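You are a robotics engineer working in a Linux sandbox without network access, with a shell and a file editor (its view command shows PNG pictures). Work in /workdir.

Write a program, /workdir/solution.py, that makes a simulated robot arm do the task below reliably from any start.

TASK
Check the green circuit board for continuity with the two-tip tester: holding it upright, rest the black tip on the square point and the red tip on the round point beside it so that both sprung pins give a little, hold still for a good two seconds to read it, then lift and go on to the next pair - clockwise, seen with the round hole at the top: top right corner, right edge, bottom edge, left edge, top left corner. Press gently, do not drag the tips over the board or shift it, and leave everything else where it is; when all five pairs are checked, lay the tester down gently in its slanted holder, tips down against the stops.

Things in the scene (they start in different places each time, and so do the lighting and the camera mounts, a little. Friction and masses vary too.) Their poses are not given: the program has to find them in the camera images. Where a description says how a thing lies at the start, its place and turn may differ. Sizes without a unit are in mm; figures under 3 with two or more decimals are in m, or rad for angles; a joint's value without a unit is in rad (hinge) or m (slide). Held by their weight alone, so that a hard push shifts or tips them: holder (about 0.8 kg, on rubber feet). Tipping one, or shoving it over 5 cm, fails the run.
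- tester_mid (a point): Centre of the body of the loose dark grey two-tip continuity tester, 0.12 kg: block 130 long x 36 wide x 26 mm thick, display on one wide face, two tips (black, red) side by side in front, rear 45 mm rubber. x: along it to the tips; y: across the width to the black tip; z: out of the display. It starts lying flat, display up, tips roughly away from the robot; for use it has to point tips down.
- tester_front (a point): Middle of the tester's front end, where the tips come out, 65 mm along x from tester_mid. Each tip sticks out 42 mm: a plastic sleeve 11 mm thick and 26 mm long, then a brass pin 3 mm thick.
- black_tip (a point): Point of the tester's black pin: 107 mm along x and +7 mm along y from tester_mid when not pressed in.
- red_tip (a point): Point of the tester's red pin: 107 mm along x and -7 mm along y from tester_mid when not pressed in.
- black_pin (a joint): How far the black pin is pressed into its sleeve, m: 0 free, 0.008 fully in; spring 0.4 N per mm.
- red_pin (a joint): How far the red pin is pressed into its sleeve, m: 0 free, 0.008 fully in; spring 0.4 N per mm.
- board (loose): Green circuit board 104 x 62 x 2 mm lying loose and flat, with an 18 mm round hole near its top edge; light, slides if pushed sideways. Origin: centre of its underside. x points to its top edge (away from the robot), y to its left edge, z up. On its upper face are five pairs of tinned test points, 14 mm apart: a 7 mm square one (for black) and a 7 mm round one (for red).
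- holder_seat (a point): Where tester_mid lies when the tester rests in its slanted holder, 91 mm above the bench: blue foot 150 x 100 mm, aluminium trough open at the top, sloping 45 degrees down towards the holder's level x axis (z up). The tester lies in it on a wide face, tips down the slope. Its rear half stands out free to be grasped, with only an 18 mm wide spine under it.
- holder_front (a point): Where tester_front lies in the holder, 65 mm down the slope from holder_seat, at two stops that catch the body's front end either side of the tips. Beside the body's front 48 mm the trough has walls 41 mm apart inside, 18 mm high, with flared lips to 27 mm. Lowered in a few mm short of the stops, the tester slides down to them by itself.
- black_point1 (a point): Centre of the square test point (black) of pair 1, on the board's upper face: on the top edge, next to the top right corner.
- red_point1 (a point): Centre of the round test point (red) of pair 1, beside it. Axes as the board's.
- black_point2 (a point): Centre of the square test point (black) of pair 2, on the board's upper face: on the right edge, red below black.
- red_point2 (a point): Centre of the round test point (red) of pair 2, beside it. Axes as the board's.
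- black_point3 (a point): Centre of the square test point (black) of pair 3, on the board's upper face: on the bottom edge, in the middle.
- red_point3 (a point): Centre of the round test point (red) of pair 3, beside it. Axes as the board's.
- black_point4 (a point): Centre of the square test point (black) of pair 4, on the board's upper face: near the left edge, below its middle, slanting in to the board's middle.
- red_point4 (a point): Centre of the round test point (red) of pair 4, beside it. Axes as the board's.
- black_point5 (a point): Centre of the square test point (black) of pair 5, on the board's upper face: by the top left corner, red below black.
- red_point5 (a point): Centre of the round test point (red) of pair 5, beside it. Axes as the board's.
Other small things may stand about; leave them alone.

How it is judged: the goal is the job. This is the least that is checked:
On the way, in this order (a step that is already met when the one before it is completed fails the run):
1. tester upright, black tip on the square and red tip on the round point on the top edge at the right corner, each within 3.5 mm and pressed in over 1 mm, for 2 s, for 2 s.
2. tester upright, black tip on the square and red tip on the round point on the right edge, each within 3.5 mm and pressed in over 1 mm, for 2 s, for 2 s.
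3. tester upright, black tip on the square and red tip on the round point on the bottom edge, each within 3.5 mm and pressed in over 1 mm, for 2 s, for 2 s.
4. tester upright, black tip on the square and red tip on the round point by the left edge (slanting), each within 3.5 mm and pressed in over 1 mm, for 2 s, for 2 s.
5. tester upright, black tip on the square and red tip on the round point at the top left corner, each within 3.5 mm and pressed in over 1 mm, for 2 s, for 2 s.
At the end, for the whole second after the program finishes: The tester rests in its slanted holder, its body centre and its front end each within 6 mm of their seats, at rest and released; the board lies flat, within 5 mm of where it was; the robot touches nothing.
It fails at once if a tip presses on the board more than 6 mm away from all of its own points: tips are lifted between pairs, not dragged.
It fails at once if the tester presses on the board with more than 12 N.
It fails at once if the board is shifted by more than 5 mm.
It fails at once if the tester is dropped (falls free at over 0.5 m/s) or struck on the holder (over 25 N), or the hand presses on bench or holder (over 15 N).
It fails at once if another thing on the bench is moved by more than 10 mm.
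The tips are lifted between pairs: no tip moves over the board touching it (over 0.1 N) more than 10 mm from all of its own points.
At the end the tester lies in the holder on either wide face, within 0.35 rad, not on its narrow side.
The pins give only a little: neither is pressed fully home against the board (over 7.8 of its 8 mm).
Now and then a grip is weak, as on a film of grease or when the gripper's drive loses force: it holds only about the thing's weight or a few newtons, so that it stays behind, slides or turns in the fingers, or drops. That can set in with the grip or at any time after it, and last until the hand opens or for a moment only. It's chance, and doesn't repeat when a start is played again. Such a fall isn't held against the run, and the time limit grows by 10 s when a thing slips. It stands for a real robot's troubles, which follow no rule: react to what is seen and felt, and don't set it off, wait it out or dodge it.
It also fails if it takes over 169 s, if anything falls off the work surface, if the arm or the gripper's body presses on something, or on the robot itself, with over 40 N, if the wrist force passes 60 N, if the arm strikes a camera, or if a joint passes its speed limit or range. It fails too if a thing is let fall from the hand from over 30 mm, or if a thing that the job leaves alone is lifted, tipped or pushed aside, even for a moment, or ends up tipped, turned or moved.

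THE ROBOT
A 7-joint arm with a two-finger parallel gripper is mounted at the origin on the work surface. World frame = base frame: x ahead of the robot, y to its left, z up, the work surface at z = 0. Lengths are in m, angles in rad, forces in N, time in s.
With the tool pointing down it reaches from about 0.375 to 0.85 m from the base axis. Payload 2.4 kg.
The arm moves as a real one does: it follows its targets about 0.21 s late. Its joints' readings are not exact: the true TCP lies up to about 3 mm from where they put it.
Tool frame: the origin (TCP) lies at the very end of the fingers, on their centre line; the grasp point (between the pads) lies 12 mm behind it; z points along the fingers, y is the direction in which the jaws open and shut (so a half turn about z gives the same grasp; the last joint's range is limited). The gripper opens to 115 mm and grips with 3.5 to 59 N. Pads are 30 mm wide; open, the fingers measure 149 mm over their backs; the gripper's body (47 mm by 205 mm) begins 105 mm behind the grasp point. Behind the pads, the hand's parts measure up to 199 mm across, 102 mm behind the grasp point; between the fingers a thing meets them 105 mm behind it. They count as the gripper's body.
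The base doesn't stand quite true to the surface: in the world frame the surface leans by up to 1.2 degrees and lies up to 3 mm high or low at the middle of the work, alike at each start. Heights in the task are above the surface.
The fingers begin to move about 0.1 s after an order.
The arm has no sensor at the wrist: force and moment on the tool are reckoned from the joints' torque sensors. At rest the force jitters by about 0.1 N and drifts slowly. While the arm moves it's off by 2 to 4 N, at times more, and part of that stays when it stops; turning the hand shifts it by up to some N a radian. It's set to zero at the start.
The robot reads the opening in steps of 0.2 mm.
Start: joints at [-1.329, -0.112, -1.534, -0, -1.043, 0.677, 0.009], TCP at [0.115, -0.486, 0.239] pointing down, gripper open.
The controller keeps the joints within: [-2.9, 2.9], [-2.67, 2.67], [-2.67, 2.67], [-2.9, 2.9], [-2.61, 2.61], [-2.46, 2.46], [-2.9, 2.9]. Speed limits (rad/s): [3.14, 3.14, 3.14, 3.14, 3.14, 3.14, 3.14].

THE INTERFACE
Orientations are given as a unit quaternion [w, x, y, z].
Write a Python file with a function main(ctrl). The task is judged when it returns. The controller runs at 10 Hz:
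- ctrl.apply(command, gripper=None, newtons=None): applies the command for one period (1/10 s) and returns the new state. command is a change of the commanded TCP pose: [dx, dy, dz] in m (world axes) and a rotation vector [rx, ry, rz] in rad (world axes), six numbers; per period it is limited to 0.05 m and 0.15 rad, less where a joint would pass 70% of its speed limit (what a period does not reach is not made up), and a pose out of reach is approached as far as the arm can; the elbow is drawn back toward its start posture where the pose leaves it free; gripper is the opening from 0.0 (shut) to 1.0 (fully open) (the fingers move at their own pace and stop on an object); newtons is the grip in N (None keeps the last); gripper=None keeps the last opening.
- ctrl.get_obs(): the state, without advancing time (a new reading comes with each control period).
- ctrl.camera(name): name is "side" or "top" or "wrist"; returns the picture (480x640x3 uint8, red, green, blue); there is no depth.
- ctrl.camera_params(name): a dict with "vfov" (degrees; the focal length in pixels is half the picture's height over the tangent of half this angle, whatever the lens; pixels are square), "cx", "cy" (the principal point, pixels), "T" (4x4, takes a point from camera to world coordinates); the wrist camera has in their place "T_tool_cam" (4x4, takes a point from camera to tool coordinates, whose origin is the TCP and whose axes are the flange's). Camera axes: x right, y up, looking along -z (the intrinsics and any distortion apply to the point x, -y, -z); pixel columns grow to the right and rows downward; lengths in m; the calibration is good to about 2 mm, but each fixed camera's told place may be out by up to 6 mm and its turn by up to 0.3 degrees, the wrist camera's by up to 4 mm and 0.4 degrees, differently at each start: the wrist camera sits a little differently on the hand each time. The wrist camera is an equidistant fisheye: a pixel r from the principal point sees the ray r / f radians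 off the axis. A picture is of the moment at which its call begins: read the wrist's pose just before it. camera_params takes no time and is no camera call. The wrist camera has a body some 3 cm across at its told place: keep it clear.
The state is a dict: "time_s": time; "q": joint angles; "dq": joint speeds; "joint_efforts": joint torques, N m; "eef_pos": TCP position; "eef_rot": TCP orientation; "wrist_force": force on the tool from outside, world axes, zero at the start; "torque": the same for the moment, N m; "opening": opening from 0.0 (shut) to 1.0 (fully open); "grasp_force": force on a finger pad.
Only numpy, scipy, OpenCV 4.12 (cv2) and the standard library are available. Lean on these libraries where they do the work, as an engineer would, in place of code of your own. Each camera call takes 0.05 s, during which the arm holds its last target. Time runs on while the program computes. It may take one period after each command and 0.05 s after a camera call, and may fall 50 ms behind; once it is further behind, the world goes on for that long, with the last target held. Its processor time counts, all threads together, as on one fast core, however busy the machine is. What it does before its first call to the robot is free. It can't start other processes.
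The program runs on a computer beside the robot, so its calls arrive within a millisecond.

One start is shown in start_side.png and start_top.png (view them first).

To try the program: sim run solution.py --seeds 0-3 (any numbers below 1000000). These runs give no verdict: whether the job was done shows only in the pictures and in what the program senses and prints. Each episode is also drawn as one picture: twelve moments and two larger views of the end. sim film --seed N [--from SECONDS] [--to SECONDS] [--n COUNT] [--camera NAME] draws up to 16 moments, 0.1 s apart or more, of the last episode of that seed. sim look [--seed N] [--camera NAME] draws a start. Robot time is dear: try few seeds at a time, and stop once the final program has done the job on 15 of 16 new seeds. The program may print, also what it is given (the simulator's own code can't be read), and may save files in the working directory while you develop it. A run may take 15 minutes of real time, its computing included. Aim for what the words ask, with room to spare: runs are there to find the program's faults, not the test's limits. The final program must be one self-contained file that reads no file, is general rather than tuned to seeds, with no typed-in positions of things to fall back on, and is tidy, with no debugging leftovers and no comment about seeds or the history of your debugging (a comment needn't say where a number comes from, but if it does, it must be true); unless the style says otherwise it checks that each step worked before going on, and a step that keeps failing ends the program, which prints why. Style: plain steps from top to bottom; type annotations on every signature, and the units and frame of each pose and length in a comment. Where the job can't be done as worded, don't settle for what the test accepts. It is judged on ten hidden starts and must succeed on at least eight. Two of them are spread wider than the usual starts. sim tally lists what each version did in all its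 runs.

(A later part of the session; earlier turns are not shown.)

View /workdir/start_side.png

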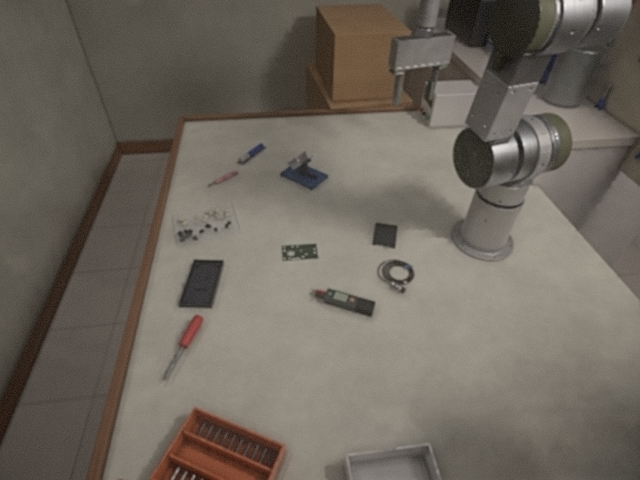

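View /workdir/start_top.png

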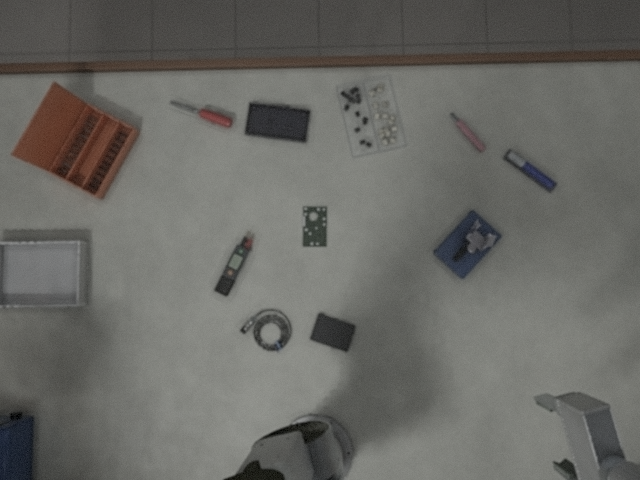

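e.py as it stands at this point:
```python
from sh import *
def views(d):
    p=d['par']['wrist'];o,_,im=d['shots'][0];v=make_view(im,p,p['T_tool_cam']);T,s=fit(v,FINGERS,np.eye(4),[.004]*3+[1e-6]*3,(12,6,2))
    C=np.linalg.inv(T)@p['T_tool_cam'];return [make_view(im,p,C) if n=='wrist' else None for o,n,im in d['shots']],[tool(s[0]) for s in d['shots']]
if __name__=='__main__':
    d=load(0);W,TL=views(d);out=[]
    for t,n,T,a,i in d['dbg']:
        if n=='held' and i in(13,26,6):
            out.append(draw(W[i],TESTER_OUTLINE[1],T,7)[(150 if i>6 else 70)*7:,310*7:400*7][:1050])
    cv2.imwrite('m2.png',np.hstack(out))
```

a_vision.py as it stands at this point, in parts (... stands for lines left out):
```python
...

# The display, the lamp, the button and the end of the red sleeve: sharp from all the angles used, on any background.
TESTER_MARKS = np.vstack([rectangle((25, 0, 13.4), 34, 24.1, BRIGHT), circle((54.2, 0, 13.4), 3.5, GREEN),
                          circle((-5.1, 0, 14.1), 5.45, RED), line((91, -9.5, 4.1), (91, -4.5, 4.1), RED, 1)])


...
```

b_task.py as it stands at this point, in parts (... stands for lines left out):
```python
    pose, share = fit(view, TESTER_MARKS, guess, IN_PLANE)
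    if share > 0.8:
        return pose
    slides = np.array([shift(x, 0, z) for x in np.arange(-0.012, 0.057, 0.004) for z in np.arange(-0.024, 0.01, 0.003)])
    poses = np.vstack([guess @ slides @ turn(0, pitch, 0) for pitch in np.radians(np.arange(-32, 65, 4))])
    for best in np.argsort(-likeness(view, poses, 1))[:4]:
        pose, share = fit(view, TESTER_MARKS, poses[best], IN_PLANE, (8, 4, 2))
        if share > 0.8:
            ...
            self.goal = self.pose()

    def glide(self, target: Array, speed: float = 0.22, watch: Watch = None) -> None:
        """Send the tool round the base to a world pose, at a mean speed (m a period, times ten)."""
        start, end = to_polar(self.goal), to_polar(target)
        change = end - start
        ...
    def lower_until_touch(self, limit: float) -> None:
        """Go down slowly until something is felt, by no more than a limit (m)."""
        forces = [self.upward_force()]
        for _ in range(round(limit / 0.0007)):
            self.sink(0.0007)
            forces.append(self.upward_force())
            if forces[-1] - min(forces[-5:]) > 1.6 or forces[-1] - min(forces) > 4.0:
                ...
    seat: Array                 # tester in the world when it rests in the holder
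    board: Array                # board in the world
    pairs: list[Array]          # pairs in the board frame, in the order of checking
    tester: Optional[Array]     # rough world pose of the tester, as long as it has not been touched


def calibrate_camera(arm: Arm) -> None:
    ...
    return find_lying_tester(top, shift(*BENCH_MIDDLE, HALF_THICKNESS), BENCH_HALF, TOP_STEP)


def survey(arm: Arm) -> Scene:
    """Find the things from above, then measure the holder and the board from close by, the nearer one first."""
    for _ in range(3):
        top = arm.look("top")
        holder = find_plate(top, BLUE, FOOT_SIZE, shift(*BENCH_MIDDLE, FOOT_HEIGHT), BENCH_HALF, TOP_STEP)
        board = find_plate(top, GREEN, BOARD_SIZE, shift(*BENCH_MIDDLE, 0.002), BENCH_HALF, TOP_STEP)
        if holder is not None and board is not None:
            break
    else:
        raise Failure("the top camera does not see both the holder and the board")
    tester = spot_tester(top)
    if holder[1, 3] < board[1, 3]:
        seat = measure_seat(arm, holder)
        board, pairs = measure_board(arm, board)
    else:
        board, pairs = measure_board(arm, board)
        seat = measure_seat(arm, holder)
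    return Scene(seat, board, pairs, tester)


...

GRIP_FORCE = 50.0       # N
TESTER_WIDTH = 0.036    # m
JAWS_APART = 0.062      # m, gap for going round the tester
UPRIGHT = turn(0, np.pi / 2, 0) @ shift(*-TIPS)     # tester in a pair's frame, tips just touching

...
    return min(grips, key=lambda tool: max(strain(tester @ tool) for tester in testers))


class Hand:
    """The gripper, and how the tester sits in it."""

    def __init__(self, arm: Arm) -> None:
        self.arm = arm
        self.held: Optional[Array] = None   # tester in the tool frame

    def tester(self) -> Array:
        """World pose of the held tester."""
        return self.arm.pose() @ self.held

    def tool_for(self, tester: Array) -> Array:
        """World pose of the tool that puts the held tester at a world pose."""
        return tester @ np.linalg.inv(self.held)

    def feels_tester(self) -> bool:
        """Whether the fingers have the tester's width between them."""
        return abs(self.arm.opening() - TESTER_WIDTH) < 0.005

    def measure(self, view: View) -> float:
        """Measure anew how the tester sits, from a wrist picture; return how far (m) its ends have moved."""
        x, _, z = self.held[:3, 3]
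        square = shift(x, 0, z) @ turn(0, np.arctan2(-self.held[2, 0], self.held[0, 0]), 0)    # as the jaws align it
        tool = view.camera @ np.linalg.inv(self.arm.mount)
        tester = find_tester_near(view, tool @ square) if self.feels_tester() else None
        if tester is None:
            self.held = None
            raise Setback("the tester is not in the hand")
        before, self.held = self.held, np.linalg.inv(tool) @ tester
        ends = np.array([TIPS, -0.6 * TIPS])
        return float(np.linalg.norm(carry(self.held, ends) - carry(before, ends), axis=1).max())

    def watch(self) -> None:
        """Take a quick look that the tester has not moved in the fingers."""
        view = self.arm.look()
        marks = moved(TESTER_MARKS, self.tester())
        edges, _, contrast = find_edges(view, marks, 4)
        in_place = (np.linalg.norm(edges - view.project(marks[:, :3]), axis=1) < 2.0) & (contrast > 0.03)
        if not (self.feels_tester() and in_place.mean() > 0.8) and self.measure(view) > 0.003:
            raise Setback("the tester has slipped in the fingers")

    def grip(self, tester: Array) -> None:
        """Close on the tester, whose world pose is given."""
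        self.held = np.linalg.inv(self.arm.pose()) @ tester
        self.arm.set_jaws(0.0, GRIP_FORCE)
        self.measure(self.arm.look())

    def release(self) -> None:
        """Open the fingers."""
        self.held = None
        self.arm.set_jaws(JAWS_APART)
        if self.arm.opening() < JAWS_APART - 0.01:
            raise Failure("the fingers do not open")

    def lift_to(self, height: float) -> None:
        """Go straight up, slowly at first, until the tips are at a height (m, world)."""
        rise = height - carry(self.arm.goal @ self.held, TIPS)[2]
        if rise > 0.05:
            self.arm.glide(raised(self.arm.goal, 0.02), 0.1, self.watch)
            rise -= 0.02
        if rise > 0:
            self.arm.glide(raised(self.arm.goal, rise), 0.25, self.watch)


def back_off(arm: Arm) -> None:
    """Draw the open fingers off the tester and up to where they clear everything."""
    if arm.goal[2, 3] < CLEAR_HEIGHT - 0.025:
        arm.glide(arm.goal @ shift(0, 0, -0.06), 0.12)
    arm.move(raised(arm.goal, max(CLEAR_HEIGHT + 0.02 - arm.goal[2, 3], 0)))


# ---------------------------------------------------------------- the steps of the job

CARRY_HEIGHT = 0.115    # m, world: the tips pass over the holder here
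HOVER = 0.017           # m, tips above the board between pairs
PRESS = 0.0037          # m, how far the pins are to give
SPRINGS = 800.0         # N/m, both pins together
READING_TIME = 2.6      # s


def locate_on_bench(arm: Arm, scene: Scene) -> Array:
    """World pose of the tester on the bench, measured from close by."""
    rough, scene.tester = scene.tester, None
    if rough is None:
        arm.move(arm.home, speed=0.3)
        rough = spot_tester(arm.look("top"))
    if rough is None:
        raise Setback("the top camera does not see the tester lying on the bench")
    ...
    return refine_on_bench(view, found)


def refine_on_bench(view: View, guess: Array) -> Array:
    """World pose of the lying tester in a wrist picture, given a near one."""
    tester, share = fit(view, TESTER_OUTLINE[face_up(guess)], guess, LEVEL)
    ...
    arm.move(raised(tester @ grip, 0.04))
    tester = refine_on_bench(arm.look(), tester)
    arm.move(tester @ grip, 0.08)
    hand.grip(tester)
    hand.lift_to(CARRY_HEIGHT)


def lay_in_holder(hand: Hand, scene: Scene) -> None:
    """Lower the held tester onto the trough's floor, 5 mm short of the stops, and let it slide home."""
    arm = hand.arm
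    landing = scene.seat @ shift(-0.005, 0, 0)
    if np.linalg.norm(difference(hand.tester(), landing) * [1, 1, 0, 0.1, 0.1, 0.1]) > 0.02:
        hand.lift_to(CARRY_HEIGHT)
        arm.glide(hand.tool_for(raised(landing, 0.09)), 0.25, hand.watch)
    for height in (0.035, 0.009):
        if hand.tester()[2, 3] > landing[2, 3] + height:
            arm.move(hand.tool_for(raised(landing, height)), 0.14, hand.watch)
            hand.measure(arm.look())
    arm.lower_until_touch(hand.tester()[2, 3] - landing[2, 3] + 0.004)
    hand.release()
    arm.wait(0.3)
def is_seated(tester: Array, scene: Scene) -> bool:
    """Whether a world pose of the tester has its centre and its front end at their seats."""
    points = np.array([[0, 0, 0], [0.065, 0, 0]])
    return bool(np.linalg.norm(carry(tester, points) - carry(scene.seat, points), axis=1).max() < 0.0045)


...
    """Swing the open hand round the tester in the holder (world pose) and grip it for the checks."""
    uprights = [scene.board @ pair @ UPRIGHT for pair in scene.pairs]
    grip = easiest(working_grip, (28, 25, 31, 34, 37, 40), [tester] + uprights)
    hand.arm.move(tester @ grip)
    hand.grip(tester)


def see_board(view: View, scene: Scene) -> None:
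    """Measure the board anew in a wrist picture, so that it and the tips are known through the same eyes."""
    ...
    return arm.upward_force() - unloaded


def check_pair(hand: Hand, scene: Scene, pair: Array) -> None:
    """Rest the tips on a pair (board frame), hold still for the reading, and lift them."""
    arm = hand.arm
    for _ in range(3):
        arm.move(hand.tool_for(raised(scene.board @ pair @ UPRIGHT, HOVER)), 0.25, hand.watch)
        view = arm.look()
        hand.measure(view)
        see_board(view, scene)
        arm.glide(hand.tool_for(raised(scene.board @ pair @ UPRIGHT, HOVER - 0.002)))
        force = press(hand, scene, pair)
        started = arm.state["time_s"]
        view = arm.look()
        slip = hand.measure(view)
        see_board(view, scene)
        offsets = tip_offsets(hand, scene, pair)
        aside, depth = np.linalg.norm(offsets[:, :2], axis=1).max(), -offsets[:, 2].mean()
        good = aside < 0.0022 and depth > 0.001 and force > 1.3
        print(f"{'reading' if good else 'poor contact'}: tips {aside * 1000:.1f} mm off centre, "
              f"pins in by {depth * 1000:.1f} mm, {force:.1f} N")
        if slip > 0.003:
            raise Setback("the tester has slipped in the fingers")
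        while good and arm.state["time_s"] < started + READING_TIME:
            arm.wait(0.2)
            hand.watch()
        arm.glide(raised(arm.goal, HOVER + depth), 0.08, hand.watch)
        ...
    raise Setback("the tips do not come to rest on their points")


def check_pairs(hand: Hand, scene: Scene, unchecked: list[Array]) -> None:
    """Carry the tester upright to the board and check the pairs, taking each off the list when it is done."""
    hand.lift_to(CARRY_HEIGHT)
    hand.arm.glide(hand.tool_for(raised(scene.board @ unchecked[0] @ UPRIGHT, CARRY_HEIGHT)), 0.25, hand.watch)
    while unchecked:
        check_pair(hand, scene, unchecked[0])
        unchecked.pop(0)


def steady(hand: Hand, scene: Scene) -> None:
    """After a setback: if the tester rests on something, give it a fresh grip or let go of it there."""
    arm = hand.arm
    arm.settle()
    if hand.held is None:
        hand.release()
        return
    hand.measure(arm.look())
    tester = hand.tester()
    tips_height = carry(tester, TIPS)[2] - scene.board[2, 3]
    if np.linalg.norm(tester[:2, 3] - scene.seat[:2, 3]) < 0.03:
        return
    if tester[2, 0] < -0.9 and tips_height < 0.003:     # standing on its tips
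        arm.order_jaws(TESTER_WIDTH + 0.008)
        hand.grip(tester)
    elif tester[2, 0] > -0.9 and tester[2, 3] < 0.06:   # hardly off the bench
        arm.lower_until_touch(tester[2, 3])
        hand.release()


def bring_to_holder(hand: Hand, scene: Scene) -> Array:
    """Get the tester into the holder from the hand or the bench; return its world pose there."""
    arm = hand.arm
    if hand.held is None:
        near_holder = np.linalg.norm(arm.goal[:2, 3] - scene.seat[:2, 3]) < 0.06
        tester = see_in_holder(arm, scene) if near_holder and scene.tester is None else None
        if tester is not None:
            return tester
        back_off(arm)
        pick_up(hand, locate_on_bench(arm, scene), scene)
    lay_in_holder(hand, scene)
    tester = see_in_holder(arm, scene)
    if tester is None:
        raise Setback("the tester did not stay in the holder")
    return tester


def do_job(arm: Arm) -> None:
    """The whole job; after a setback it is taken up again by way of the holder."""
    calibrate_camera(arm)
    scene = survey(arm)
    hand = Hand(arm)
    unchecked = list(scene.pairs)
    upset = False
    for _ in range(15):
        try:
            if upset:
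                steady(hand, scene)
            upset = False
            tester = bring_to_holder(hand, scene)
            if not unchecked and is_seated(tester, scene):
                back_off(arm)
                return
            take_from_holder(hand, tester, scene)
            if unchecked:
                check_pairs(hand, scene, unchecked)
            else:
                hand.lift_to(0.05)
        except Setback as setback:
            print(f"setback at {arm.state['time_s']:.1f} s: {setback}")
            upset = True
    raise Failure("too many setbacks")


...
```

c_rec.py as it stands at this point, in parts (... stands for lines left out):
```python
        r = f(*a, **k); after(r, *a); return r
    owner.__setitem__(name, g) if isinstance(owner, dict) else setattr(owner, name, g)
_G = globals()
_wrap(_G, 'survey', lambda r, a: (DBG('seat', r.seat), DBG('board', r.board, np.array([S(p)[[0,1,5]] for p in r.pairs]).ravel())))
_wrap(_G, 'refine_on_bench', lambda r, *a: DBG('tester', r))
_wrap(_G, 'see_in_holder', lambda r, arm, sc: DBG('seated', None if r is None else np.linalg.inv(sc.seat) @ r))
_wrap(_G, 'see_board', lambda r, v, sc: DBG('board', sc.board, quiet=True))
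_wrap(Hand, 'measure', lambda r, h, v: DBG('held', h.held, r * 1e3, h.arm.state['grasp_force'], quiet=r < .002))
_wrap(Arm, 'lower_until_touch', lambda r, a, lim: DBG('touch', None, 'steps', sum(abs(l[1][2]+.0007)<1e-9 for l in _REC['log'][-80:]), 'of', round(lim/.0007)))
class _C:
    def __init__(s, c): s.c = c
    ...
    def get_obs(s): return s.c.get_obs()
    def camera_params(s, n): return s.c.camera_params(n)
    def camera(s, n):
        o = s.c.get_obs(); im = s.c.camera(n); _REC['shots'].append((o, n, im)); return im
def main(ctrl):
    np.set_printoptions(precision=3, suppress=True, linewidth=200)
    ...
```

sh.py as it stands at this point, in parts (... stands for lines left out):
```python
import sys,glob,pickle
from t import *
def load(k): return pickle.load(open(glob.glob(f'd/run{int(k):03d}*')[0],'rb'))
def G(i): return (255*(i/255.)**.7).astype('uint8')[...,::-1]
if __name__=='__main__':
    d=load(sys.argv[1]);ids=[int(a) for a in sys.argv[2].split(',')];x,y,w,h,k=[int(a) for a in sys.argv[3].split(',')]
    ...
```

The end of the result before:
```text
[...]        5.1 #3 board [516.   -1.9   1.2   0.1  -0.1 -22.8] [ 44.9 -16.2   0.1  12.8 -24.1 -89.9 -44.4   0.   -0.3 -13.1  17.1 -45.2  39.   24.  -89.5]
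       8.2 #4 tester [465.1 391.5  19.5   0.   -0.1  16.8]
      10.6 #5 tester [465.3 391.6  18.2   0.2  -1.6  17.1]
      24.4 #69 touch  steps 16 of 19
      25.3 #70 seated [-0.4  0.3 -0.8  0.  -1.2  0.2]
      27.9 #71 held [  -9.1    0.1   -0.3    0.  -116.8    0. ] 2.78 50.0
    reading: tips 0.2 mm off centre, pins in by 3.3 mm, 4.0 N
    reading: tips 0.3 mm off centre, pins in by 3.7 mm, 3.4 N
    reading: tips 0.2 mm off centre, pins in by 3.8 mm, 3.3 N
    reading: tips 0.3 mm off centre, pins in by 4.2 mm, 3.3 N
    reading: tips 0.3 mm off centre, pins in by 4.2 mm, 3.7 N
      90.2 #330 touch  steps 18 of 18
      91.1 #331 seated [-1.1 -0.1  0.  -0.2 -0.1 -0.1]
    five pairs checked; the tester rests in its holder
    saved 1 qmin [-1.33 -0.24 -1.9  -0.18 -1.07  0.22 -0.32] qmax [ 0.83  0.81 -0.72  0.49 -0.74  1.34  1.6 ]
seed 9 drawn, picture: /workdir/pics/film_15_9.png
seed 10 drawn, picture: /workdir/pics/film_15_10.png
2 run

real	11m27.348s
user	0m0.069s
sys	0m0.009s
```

```bash
cd /workdir; rm d/run001.pkl d/run002.pkl; python3 - <<'E'
from e import *
d=load(0);W,TL=views(d)
for sx,sz in ((91,4.1),(91.5,4.1),(91.8,4),(92,3.8)):
    M=np.vstack([TESTER_MARKS[:-5],line((sx,-9.5,sz),(sx,-4.5,sz),RED,1)]);print(sx,sz)
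    for t,n,T,a,i in d['dbg']:
        if n=='held' and i in(7,9,13,20,26): G_,s=fit(W[i],M,T,IN_PLANE,(6,3,2,2));print('  ',i,S(G_)[[0,2,4]],end='')
        if n.startswith('tester'): G_,s=fit(W[i],M,np.linalg.inv(TL[i])@T,ON_BENCH,(6,3,2,2));print('  ',i,S(TL[i]@G_)[[2,4]],end='')
    print()
E
```

View /workdir/pics/film_15_9.png

```text
91 4.1
   4 [12.5 -2.3]   5 [13.7 -1.4]   7 [ -9.8  -1.3 -12.9]   9 [ -9.9  -1.2 -12.8]   13 [-12.5  -2.4 -62. ]   20 [-12.8  -2.6 -61.8]   26 [-12.6  -2.  -61.9]
91.5 4.1
   4 [13.  -1.1]   5 [14.3 -0.4]   7 [ -9.7  -1.8 -13.7]   9 [ -9.8  -1.7 -13.7]   13 [-12.5  -2.7 -62.1]   20 [-12.8  -2.8 -61.9]   26 [-12.6  -2.3 -62.1]
91.8 4
   4 [13.6 -0.3]   5 [14.4  0.1]   7 [ -9.7  -2.1 -14.2]   9 [ -9.8  -1.9 -14.1]   13 [-12.5  -2.8 -62.2]   20 [-12.8  -2.9 -61.9]   26 [-12.7  -2.4 -62.1]
92 3.8
   4 [13.9 -0. ]   5 [14.6  0.3]   7 [ -9.7  -2.2 -14.3]   9 [ -9.7  -1.9 -14.3]   13 [-12.5  -2.6 -62.1]   20 [-12.8  -2.8 -61.9]   26 [-12.6  -2.3 -62. ]
```

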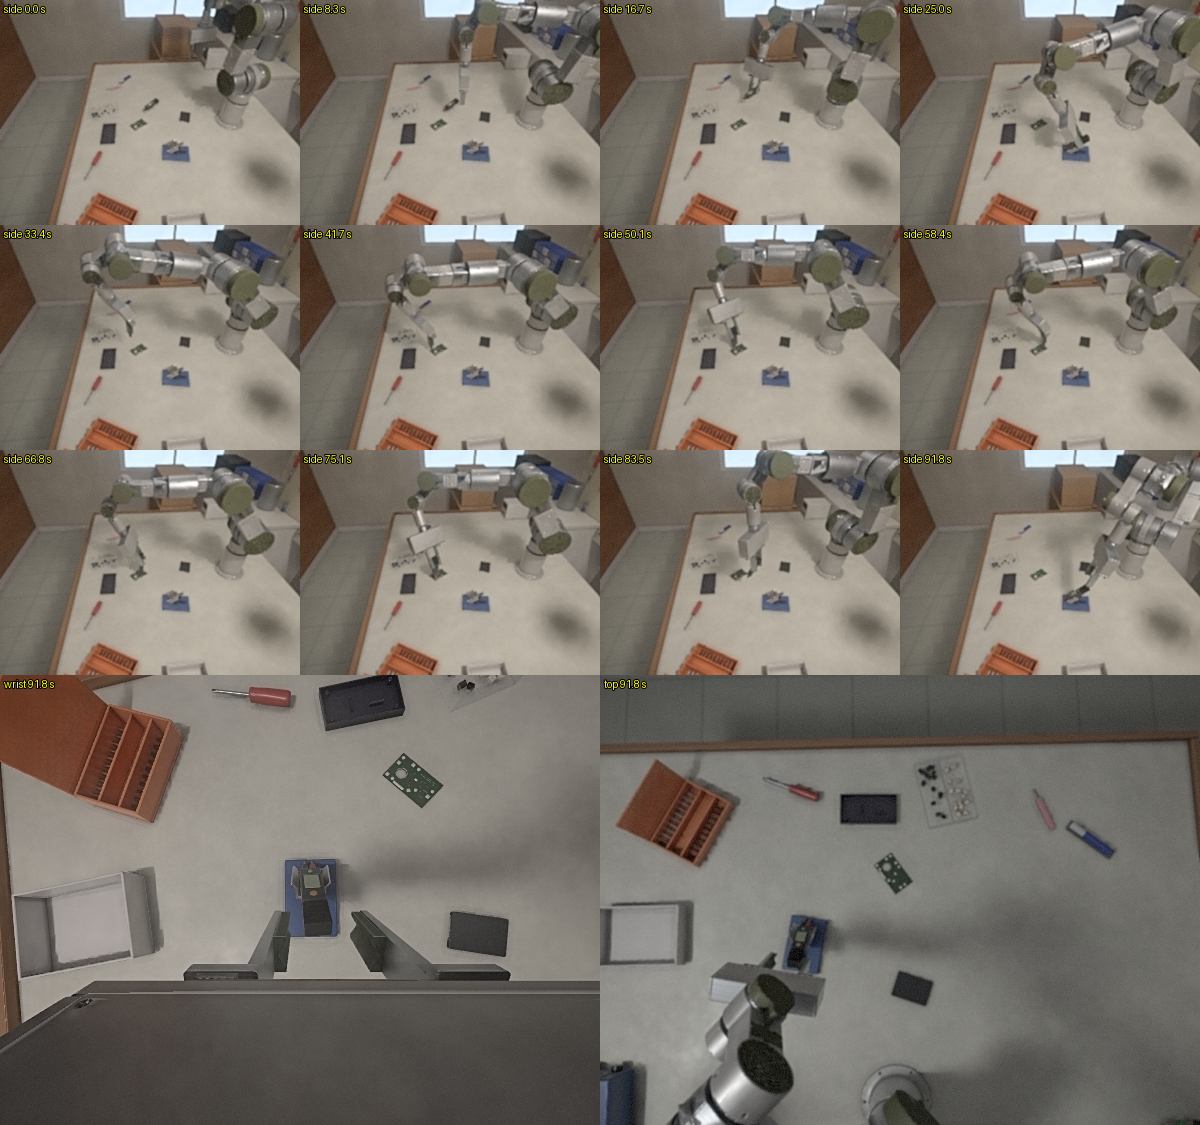

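```bash
cd /workdir; python3 - <<'E'
s=open('a_vision.py').read()
s=s.replace("line((91, -9.5, 4.1), (91, -4.5, 4.1), RED, 1)","line((91.9, -9.5, 3.9), (91.9, -4.5, 3.9), RED, 1)")
open('a_vision.py','w').write(s)
s=open('b_task.py').read()
def rep(a,b):
    global s
    assert s.count(a)==1,(s.count(a),a)
    s=s.replace(a,b)
def between(a,b,new):
    global s
    i=s.index(a);j=s.index(b,i);s=s[:i]+new+s[j:]
between("    slides = np.array","    for best in","""    slides = np.array([shift(x, 0, z) for x in np.arange(-12, 57, 4) / 1000 for z in np.arange(-21, 16, 3) / 1000])
    poses = np.vstack([guess @ turn(0, pitch, 0) @ slides for pitch in np.radians(np.arange(-32, 65, 4))])
""")
rep("at a mean speed (m a period, times ten)","at a mean speed (m/s)")
rep("""        for _ in range(round(limit / 0.0007)):
            self.sink(0.0007)""","""        for _ in range(round(limit / 0.0005)):
            self.sink(0.0005)""")
rep("    tester: Optional[Array]     # rough world pose of the tester, as long as it has not been touched\n","")
rep("""def survey(arm: Arm) -> Scene:
    \"\"\"Find the things from above, then measure the holder and the board from close by, the nearer one first.\"\"\"
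    for _ in range(3):
        top = arm.look("top")
        holder = find_plate(top, BLUE, FOOT_SIZE, shift(*BENCH_MIDDLE, FOOT_HEIGHT), BENCH_HALF, TOP_STEP)
        board = find_plate(top, GREEN, BOARD_SIZE, shift(*BENCH_MIDDLE, 0.002), BENCH_HALF, TOP_STEP)
        if holder is not None and board is not None:
            break
    else:
        raise Failure("the top camera does not see both the holder and the board")
    tester = spot_tester(top)
""","""def survey(arm: Arm) -> tuple[Scene, Array]:
    \"\"\"Find the things from above and measure holder and board from close by; also the tester's rough world pose.\"\"\"
    for _ in range(3):
        top = arm.look("top")
        holder = find_plate(top, BLUE, FOOT_SIZE, shift(*BENCH_MIDDLE, FOOT_HEIGHT), BENCH_HALF, TOP_STEP)
        board = find_plate(top, GREEN, BOARD_SIZE, shift(*BENCH_MIDDLE, 0.002), BENCH_HALF, TOP_STEP)
        tester = spot_tester(top)
        if holder is not None and board is not None and tester is not None:
            break
    else:
        raise Failure("the top camera does not see all of holder, board and tester")
""")
rep("return Scene(seat, board, pairs, tester)","return Scene(seat, board, pairs), tester")
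between("class Hand:","def back_off",'''class Hand:
    """The gripper, and what is known of the tester in it."""

    def __init__(self, arm: Arm, tester: Array) -> None:
        self.arm = arm
        self.held: Optional[Array] = None   # tester in the tool frame
        self.last_seen = tester             # tester in the world
        self.gripped_at = arm.pose()        # tool in the world
        self.looked_at = 0.0                # s
        self.firm = False                   # the drive has kept its force since the fingers closed

    def tester(self) -> Array:
        """World pose of the held tester."""
        return self.arm.pose() @ self.held

    def tool_for(self, tester: Array) -> Array:
        """World pose of the tool that puts the held tester at a world pose."""
        return tester @ np.linalg.inv(self.held)

    def feel(self) -> None:
        """Check that the fingers have the tester between them and still press on it."""
        self.last_seen = self.tester()
        if not 0.6 * TESTER_WIDTH < self.arm.opening() < 1.25 * TESTER_WIDTH:
            self.held = None
            raise Setback("the tester is not in the hand")
        if self.firm and self.arm.state["grasp_force"] < 0.3 * GRIP_FORCE:
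            self.firm = False
            raise Setback("the grip has lost its force")

    def measure(self) -> View:
        """Measure anew how the tester sits in the fingers; return the wrist picture used."""
        x, _, z = self.held[:3, 3]
        square = shift(x, 0, z) @ turn(0, np.arctan2(-self.held[2, 0], self.held[0, 0]), 0)    # as the jaws align it
        for _ in range(4):
            self.feel()
            view, tool = self.arm.look(), self.arm.pose()
            tester = find_tester_near(view, tool @ square)
            if tester is not None:
                self.held, self.looked_at = np.linalg.inv(tool) @ tester, self.arm.state["time_s"]
                return view
            self.arm.wait(0.3)
        raise Failure("the tester is between the fingers, but so that it cannot be made out")

    def check(self) -> View:
        """Measure the tester and check that it has not moved in the fingers; return the wrist picture used."""
        before = self.held
        view = self.measure()
        old, new = (view.project(carry(self.arm.pose() @ held, TESTER_MARKS[:, :3])) for held in (before, self.held))
        if np.linalg.norm(new - old, axis=1).max() > SLIP_PIXELS:
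            raise Setback("the tester has slipped in the fingers")
        return view

    def watch(self) -> None:
        """While moving: feel for the tester all the time, and look at it every so often."""
        self.feel()
        if self.arm.state["time_s"] > self.looked_at + LOOK_INTERVAL:
            self.check()

    def grip(self, tester: Array) -> None:
        """Close on the tester, whose world pose is given."""
        self.gripped_at = self.arm.pose()
        self.held, self.firm = np.linalg.inv(self.gripped_at) @ tester, True
        self.arm.set_jaws(0.0, GRIP_FORCE)
        self.measure()

    def release(self) -> None:
        """Open the fingers."""
        self.held = None
        self.arm.set_jaws(JAWS_APART)
        if self.arm.opening() < JAWS_APART - 0.01:
            raise Failure("the fingers do not open")

    def lift_off(self, rise: float) -> None:
        """Go straight up a little (m) and check that the tester has come along."""
        self.arm.glide(raised(self.arm.goal, rise), 0.06, self.feel)
        self.arm.wait(0.2)
        self.check()

    def lift_to(self, height: float) -> None:
        """Go straight up until the tips are at least at a height (m, world)."""
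        rise = height - carry(self.arm.goal @ self.held, TIPS)[2]
        if rise > 0:
            self.arm.glide(raised(self.arm.goal, rise), CARRY_SPEED, self.watch)


''')
rep("JAWS_APART = 0.062 ","CARRY_SPEED = 0.16      # m/s\nLOOK_INTERVAL = 1.5     # s\nSLIP_PIXELS = 3.0       # a move of the tester's marks in the wrist picture that counts as a slip\nJAWS_APART = 0.062 ")
between("def locate_on_bench","def refine_on_bench",'''def locate_on_bench(arm: Arm, rough: Optional[Array]) -> Array:
    """World pose of the lying tester: sought near a rough world pose, then wherever the top camera sees it."""
    for _ in range(3):
        if rough is not None:
            view = look_down_on(arm, rough, CLEAR_HEIGHT)
            found = find_lying_tester(view, shift(rough[0, 3], rough[1, 3], HALF_THICKNESS), (0.16, 0.16), 0.0015)
            if found is not None:
                return refine_on_bench(view, found)
        arm.move(arm.home, speed=0.3)
        rough = spot_tester(arm.look("top"))
    raise Failure("the tester is nowhere to be seen lying flat on the bench")


''')
rep("""    hand.grip(tester)
    hand.lift_to(CARRY_HEIGHT)
""","""    hand.grip(tester)
    hand.lift_off(0.015)
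""")
rep("""    if np.linalg.norm(difference(hand.tester(), landing) * [1, 1, 0, 0.1, 0.1, 0.1]) > 0.02:""","""    if np.linalg.norm(difference(hand.tester(), landing) * [1, 1, 0, 0.1, 0.1, 0.1]) > 0.025:""")
rep("raised(landing, 0.09)), 0.25, hand.watch)","raised(landing, 0.09)), CARRY_SPEED, hand.watch)")
rep("""    for height in (0.035, 0.009):
        if hand.tester()[2, 3] > landing[2, 3] + height:
            arm.move(hand.tool_for(raised(landing, height)), 0.14, hand.watch)
            hand.measure(arm.look())
""","""    for height, speed in ((0.035, 0.14), (0.007, 0.06)):
        if hand.tester()[2, 3] > landing[2, 3] + height:
            arm.move(hand.tool_for(raised(landing, height)), speed, hand.feel)
            hand.check()
""")
rep("""    return bool(np.linalg.norm(carry(tester, points) - carry(scene.seat, points), axis=1).max() < 0.0045)""",
"""    misses = carry(np.linalg.inv(scene.seat) @ tester, points) - points
    return bool(np.all(np.abs(misses) < [0.0035, 0.006, 0.0035]))   # sideways, the walls leave it some play""")
rep("""    hand.arm.move(tester @ grip)
    hand.grip(tester)
""","""    hand.arm.move(tester @ grip)
    hand.grip(tester)
    hand.lift_off(0.015)
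""")
between("def check_pair(","def check_pairs",'''def check_pair(hand: Hand, scene: Scene, pair: Array) -> None:
    """Rest the tips on a pair (board frame), hold still for the reading, and lift them."""
    arm = hand.arm
    for _ in range(3):
        arm.move(hand.tool_for(raised(scene.board @ pair @ UPRIGHT, HOVER)), 0.2, hand.feel)
        see_board(hand.check(), scene)
        arm.glide(hand.tool_for(raised(scene.board @ pair @ UPRIGHT, HOVER - 0.002)))
        force = press(hand, scene, pair)
        see_board(hand.check(), scene)
        offsets = tip_offsets(hand, scene, pair)
        aside, depth = np.linalg.norm(offsets[:, :2], axis=1).max(), -offsets[:, 2].mean()
        good = aside < 0.0022 and depth > 0.0 and force > 1.5
        print(f"{'reading' if good else 'poor contact'}: tips {aside * 1000:.1f} mm off centre, "
              f"pins in by {depth * 1000:.1f} mm, {force:.1f} N")
        if good:
            arm.wait(READING_TIME)
        hand.lift_off(HOVER + PRESS)
        if good:
            return
    raise Setback("the tips do not come to rest on their points")


''')
rep("READING_TIME = 2.6 ","READING_TIME = 2.4 ")
rep("""    hand.arm.glide(hand.tool_for(raised(scene.board @ unchecked[0] @ UPRIGHT, CARRY_HEIGHT)), 0.25, hand.watch)
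""","""    hand.arm.glide(hand.tool_for(raised(scene.board @ unchecked[0] @ UPRIGHT, CARRY_HEIGHT)), CARRY_SPEED, hand.watch)
    hand.check()
""")
between("def steady","def main",'''def steady(hand: Hand, scene: Scene) -> None:
    """After a setback: where the tester can rest on something, let go of it or give it a fresh grip."""
    arm = hand.arm
    arm.settle()
    if hand.held is None:
        hand.release()
        return
    hand.measure()
    tester = hand.tester()
    way_back = difference(arm.pose(), hand.gripped_at)
    if tester[2, 0] < -0.9 and carry(tester, TIPS)[2] < scene.board[2, 3] + 0.001:      # standing on its tips
        arm.order_jaws(TESTER_WIDTH + 0.008)
        hand.grip(tester)
        hand.lift_off(HOVER)
    elif np.linalg.norm(way_back[:2]) < 0.005 and way_back[2] > -0.025:     # only just lifted
        arm.lower_until_touch(-way_back[2])
        hand.release()


def bring_to_holder(hand: Hand, scene: Scene) -> Array:
    """Get the tester into the holder from wherever it is; return its world pose there."""
    arm = hand.arm
    if hand.held is None:
        at_holder = np.linalg.norm(hand.last_seen[:2, 3] - scene.seat[:2, 3]) < 0.04
        tester = see_in_holder(arm, scene) if at_holder else None
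        if tester is not None:
            return tester
        back_off(arm)
        pick_up(hand, locate_on_bench(arm, hand.last_seen), scene)
    lay_in_holder(hand, scene)
    tester = see_in_holder(arm, scene)
    if tester is None:
        raise Setback("the tester did not stay in the holder")
    return tester


def do_job(arm: Arm) -> None:
    """The whole job; after a setback it is taken up again by way of the holder."""
    calibrate_camera(arm)
    scene, tester = survey(arm)
    hand = Hand(arm, tester)
    unchecked = list(scene.pairs)
    upset = False
    for _ in range(12):
        try:
            if upset:
                steady(hand, scene)
            upset = False
            tester = bring_to_holder(hand, scene)
            if not unchecked and is_seated(tester, scene):
                back_off(arm)
                return
            take_from_holder(hand, tester, scene)
            if unchecked:
                check_pairs(hand, scene, unchecked)
        except Setback as setback:
            print(f"setback at {arm.state['time_s']:.1f} s: {setback}")
            upset = True
    raise Failure("too many setbacks")


''')
open('b_task.py','w').write(s)
s=open('c_rec.py').read()
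rep("(DBG('seat', r.seat), DBG('board', r.board, np.array([S(p)[[0,1,5]] for p in r.pairs]).ravel()))","(DBG('seat', r[0].seat), DBG('board', r[0].board, np.array([S(p)[[0,1,5]] for p in r[0].pairs]).ravel().round().astype(int)))")
rep("lambda r, h, v: DBG('held', h.held, r * 1e3, h.arm.state['grasp_force'], quiet=r < .002))","lambda r, h: (DBG('held', h.held, h.arm.state['grasp_force'], quiet=np.abs(S(h.held) - _REC.get('h', 0)).max() < 2.5), _REC.__setitem__('h', S(h.held))))")
rep("abs(l[1][2]+.0007)<1e-9 for l in _REC['log'][-80:]), 'of', round(lim/.0007)","abs(l[1][2]+.0005)<1e-9 for l in _REC['log'][-60:]), 'of', round(lim/.0005)")
rep("append((o, n, im))","append((o, n, im))")
rep("        k = 0\n","        k = 0\n        _REC['shots'] = [(o, n, cv2.imencode('.jpg', im, [1, 98, cv2.IMWRITE_JPEG_SAMPLING_FACTOR, cv2.IMWRITE_JPEG_SAMPLING_FACTOR_444])[1]) for o, n, im in _REC['shots']]\n")
open('c_rec.py','w').write(s)
s=open('sh.py').read()
rep("def load(k): return pickle.load(open(glob.glob(f'd/run{int(k):03d}*')[0],'rb'))","def load(k):\n    d=pickle.load(open(glob.glob(f'd/run{int(k):03d}*')[0],'rb'));d['shots']=[(o,n,im if im.ndim==3 else cv2.imdecode(im,1)) for o,n,im in d['shots']];return d")
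open('sh.py','w').write(s)
E
cat a_vision.py b_task.py c_rec.py > dev.py; time sim run dev.py --seeds 5-8
```

```text
seed 5: ran (127.42 s, 0.17 s of it while the program computed)
  peaks (forces smoothed over 0.04 s; joint_speed as a share of its limit): {'wrist_N': 5.02, 'joint_speed': 0.3}
  printed:
       5.9 #3 seat [525.4 249.2  92.7   0.3  42.7   1.7]
       5.9 #3 board [491.3 120.9   2.5   0.2  -0.2  17.3] [ 45 -16   0  13 -24 -90 -44   0   0 -13  17 -45  39  24 -90]
       9.3 #4 tester [ 503.7 -241.9   11.1    0.     0.   -37.4]
      11.4 #5 tester [ 503.7 -241.1   10.4    0.1    0.2  -37.4]
      13.3 #6 held [  -9.    -0.3   -0.7    0.1 -165.2    0. ] 50.0
      21.9 #11 touch  steps 7 of 22
      22.8 #12 seated [-0.1  0.3  4.5 -0.1  2.5 -0.1]
      25.3 #13 held [  -9.    -0.1   -1.4   -0.2 -118.4   -0. ] 50.0
      29.1 #16 held [  -9.7    0.3   -4.6    0.1 -118.1   -0. ] 50.0
    reading: tips 1.3 mm off centre, pins in by 2.8 mm, 4.1 N
    reading: tips 0.2 mm off centre, pins in by 2.9 mm, 4.6 N
    reading: tips 0.5 mm off centre, pins in by 3.0 mm, 4.2 N
    reading: tips 0.3 mm off centre, pins in by 2.4 mm, 4.9 N
    reading: tips 0.7 mm off centre, pins in by 2.7 mm, 3.9 N
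      78.2 #35 touch  steps 4 of 22
      79.1 #36 seated [-2.4  0.2  4.6 -0.1  1.9  0.2]
      82.7 #39 touch  steps 9 of 22
      83.6 #40 seated [-2.3  0.1  4.4 -0.3  1.8 -0.1]
      87.2 #43 touch  steps 9 of 22
      88.1 #44 seated [-2.4  0.3  4.6 -0.1  1.8 -0.1]
      91.7 #47 touch  steps 8 of 22
      92.6 #48 seated [-2.5  0.4  4.7 -0.1  1.9  0. ]
      96.3 #51 touch  steps 8 of 22
      97.2 #52 seated [-2.7  0.6  4.8 -0.   1.7  0. ]
     100.8 #55 touch  steps 8 of 22
     101.7 #56 seated [-2.7  0.6  4.8  0.   1.8  0.1]
     105.3 #59 touch  steps 7 of 22
     106.2 #60 seated [-2.5  0.5  4.6 -0.2  1.7 -0. ]
     109.7 #63 touch  steps 6 of 23
     110.6 #64 seated [-2.6  0.7  4.8 -0.   1.8 -0. ]
     114.2 #67 touch  steps 6 of 22
     115.1 #68 seated [-2.6  0.5  4.7 -0.2  1.8  0.1]
     118.7 #71 touch  steps 7 of 22
     119.6 #72 seated [-2.5  0.7  4.6 -0.1  1.6  0.1]
     123.1 #75 touch  steps 7 of 22
     124.0 #76 seated [-2.4  0.6  4.5 -0.1  1.7  0. ]
    stopped: too many setbacks
    saved 4 qmin [-1.33 -0.28 -2.01 -0.19 -1.07  0.18 -0.07] qmax [ 0.61  0.65 -0.9   0.48 -0.78  1.23  1.22]
seed 6: ran (93.3 s, 0.25 s of it while the program computed)
  peaks (forces smoothed over 0.04 s; joint_speed as a share of its limit): {'wrist_N': 4.61, 'joint_speed': 0.31}
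  printed:
       5.8 #3 seat [588.5 167.1  91.    4.9  44.5  -8. ]
       5.8 #3 board [533.8  46.8   1.3   0.   -0.    2.4] [ 45 -16   0  13 -24 -90 -44   0   0 -13  17 -45  39  24 -90]
       8.9 #4 tester [ 498.6 -190.8    8.8    0.    -0.    -5.8]
      11.1 #5 tester [ 498.5 -191.3    8.8    0.    -0.1   -5.8]
      13.0 #6 held [  -8.9    0.3   -1.7    0.6 -165.3    4.4] 50.0
    setback at 13.1 s: the grip has lost its force
      13.5 #7 held [  -8.9   -0.2   -1.8   -0.  -165.2    0.6] 5.52
      13.8 #7 touch  steps 0 of -1
      18.2 #8 tester [ 498.6 -190.8    9.     0.    -0.    -5.7]
      20.4 #9 tester [ 498.5 -191.3    8.8    0.    -0.1   -5.7]
      22.3 #10 held [  -8.9    0.4   -1.8    0.6 -165.2    4.8] 50.0
      26.1 #13 held [  -8.8   -0.4   -1.2    0.1 -165.2    0.4] 50.0
      30.9 #15 touch  steps 15 of 22
      31.8 #16 seated [-1.8  0.9  0.3 -0.  -0.1 -0.2]
      34.4 #17 held [  -9.7   -0.3   -0.     0.  -118.     0. ] 50.0
    reading: tips 0.2 mm off centre, pins in by 3.8 mm, 3.3 N
    reading: tips 0.5 mm off centre, pins in by 3.5 mm, 3.5 N
    reading: tips 0.3 mm off centre, pins in by 2.9 mm, 3.4 N
    reading: tips 0.6 mm off centre, pins in by 3.5 mm, 3.3 N
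    reading: tips 0.2 mm off centre, pins in by 3.2 mm, 3.0 N
      89.2 #39 touch  steps 16 of 22
      90.1 #40 seated [-2.3  0.3  1.  -0.2 -0.   0.3]
    five pairs checked; the tester rests in its holder
    saved 3 qmin [-1.33 -0.37 -2.07 -0.16 -1.05  0.17 -0.39] qmax [ 0.42  0.77 -0.74  0.49 -0.79  1.31  1.32]
seed 7: ran (139.62 s, 0.23 s of it while the program computed)
  peaks (forces smoothed over 0.04 s; joint_speed as a share of its limit): {'wrist_N': 13.45, 'joint_speed': 0.32}
  printed:
       5.4 #3 seat [ 420.2 -259.    87.6    7.3   45.2  -14. ]
       5.4 #3 board [641.   65.4   1.2   0.1  -0.1 -10.8] [ 45 -16   0  13 -24 -90 -44   0   0 -13  17 -46  39  24 -90]
       8.3 #4 tester [475.3 309.   18.3  -0.    0.1   0.2]
      10.9 #5 tester [474.9 310.3  19.7  -0.    1.1   0.1]
      12.6 #6 held [  -8.5    0.3   -0.1    0.1 -165.5   -0. ] 50.0
      22.7 #12 touch  steps 11 of 22
      23.6 #13 seated [-2.   0.8  1.8 -0.1  0.4 -0.4]
      26.1 #14 held [  -7.9    0.3   -0.8    0.2 -115.8   -1. ] 50.0
    reading: tips 0.1 mm off centre, pins in by 2.1 mm, 4.1 N
    reading: tips 0.4 mm off centre, pins in by 3.0 mm, 5.0 N
    reading: tips 0.5 mm off centre, pins in by 2.8 mm, 4.6 N
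    reading: tips 0.9 mm off centre, pins in by 2.7 mm, 3.9 N
    reading: tips 0.7 mm off centre, pins in by 2.6 mm, 4.2 N
      83.2 #38 touch  steps 17 of 22
      84.1 #39 seated [-3.8 -0.   0.2 -0.9 -0.5 -0.1]
      88.8 #42 touch  steps 20 of 23
      89.7 #43 seated [-4.6  0.2  0.7 -0.2 -0.4 -0.3]
      94.3 #46 touch  steps 22 of 24
      95.2 #47 seated [-4.5 -0.3  0.6 -0.8 -0.3 -0.1]
     100.1 #50 touch  steps 19 of 22
     101.0 #51 seated [-4.5  0.   0.6 -0.3 -0.5 -0.1]
     105.7 #54 touch  steps 21 of 24
     106.6 #55 seated [-4.5 -0.3  0.7 -0.4 -0.3  0. ]
     111.4 #58 touch  steps 20 of 25
     112.3 #59 seated [-4.2  0.1  0.4 -0.2 -0.5 -0.1]
     117.3 #62 touch  steps 18 of 22
     118.2 #63 seated [-4.3 -0.2  0.5 -0.5 -0.4 -0. ]
     123.0 #66 touch  steps 20 of 25
     123.9 #67 seated [-3.9 -0.2  0.2 -0.5 -0.5 -0.1]
    setback at 125.9 s: the tester has slipped in the fingers
     129.1 #70 touch  steps 25 of 30
     129.7 #71 seated [-4.2  0.5  0.7 -2.  -0.6 -0.4]
     134.6 #74 touch  steps 22 of 21
     135.5 #75 seated [-4.  -0.3  0.3 -0.9 -0.6 -0.2]
    setback at 138.2 s: the grip has lost its force
    stopped: too many setbacks
    saved 5 qmin [-1.33 -0.52 -2.18 -0.19 -1.09  0.18 -0.52] qmax [ 0.74  0.97 -0.4   0.47 -0.62  1.57  1.62]
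seed 8: ran (130.15 s, 0.2 s of it while the program computed)
  peaks (forces smoothed over 0.04 s; joint_speed as a share of its limit): {'wrist_N': 7.89, 'joint_speed': 0.27}
  printed:
       6.0 #3 seat [503.5 298.2  92.1  10.2  41.7 -17.6]
       6.0 #3 board [485.9  31.9   1.9   0.1  -0.   24.2] [ 45 -16   0  13 -24 -90 -44   0   0 -13  17 -45  39  24 -90]
       9.8 #4 tester [ 534.8 -316.4    7.6    0.     0.    -3.7]
      12.2 #5 tester [ 535.  -316.     7.8    0.     0.    -3.6]
      13.9 #6 held [  -8.9   -0.3   -0.5    0.2 -165.5    0.2] 50.0
      23.6 #12 touch  steps 7 of 23
      24.6 #13 seated [-1.4  1.4  3.2 -0.1  2.1  2.3]
      27.1 #14 held [ -10.1   -0.1   -1.2   -0.5 -117.8   -0.6] 49.89
    setback at 27.9 s: the grip has lost its force
      28.2 #15 held [  -4.2   -0.4    9.8    0.4 -118.3   -0.2] 9.59
      29.4 #15 touch  steps 11 of 28
      30.0 #16 seated [-2.2  3.   3.9 -1.3  2.3 -0.4]
      31.4 #17 held [ -10.    -0.2    0.1    0.2 -118.    -0.1] 50.0
    reading: tips 0.2 mm off centre, pins in by 3.4 mm, 3.5 N
    reading: tips 0.2 mm off centre, pins in by 3.3 mm, 3.7 N
    reading: tips 0.1 mm off centre, pins in by 2.7 mm, 3.4 N
    reading: tips 0.5 mm off centre, pins in by 3.7 mm, 3.4 N
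    reading: tips 0.6 mm off centre, pins in by 3.6 mm, 3.8 N
      85.2 #40 touch  steps 3 of 23
      86.0 #41 seated [-2.4  1.1  3.7 -1.3  2.1  0.8]
      89.8 #44 touch  steps 7 of 22
      90.7 #45 seated [-2.8  0.6  3.8 -1.2  2.2  1.9]
      94.3 #48 touch  steps 7 of 22
      95.2 #49 seated [-3.   0.6  4.  -1.1  2.3  1.9]
      99.0 #52 touch  steps 6 of 22
      99.8 #53 seated [-2.7  0.5  3.7 -1.2  2.2  2. ]
     103.8 #56 touch  steps 7 of 23
     104.7 #57 seated [-3.2  0.4  4.  -1.3  2.2  2.3]
    setback at 106.2 s: the grip has lost its force
     107.2 #59 touch  steps 7 of 3
     107.8 #60 seated [-2.7  0.2  3.8 -1.7  2.3  1.9]
     111.5 #63 touch  steps 6 of 22
     112.4 #64 seated [-2.9 -0.2  3.8 -1.3  2.2  2.2]
     116.2 #67 touch  steps 6 of 22
     117.1 #68 seated [-2.9 -0.2  3.8 -1.5  2.2  2.1]
     120.8 #71 touch  steps 6 of 21
     121.7 #72 seated [-2.9 -0.5  3.8 -1.5  2.2  2.5]
     125.5 #75 touch  steps 6 of 23
     126.4 #76 seated [-2.8 -0.4  3.7 -1.6  2.2  2.3]
    stopped: too many setbacks
    saved 6 qmin [-1.33 -0.33 -1.86 -0.32 -1.09  0.26 -0.66] qmax [ 0.8   0.54 -0.99  0.42 -0.73  1.16  1.25]
seed 5 drawn, picture: /workdir/pics/film_19_5.png
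seed 6 drawn, picture: /workdir/pics/film_19_6.png
seed 7 drawn, picture: /workdir/pics/film_19_7.png
seed 8 drawn, picture: /workdir/pics/film_19_8.png
4 run

real	5m56.771s
user	0m0.086s
sys	0m0.020s
```

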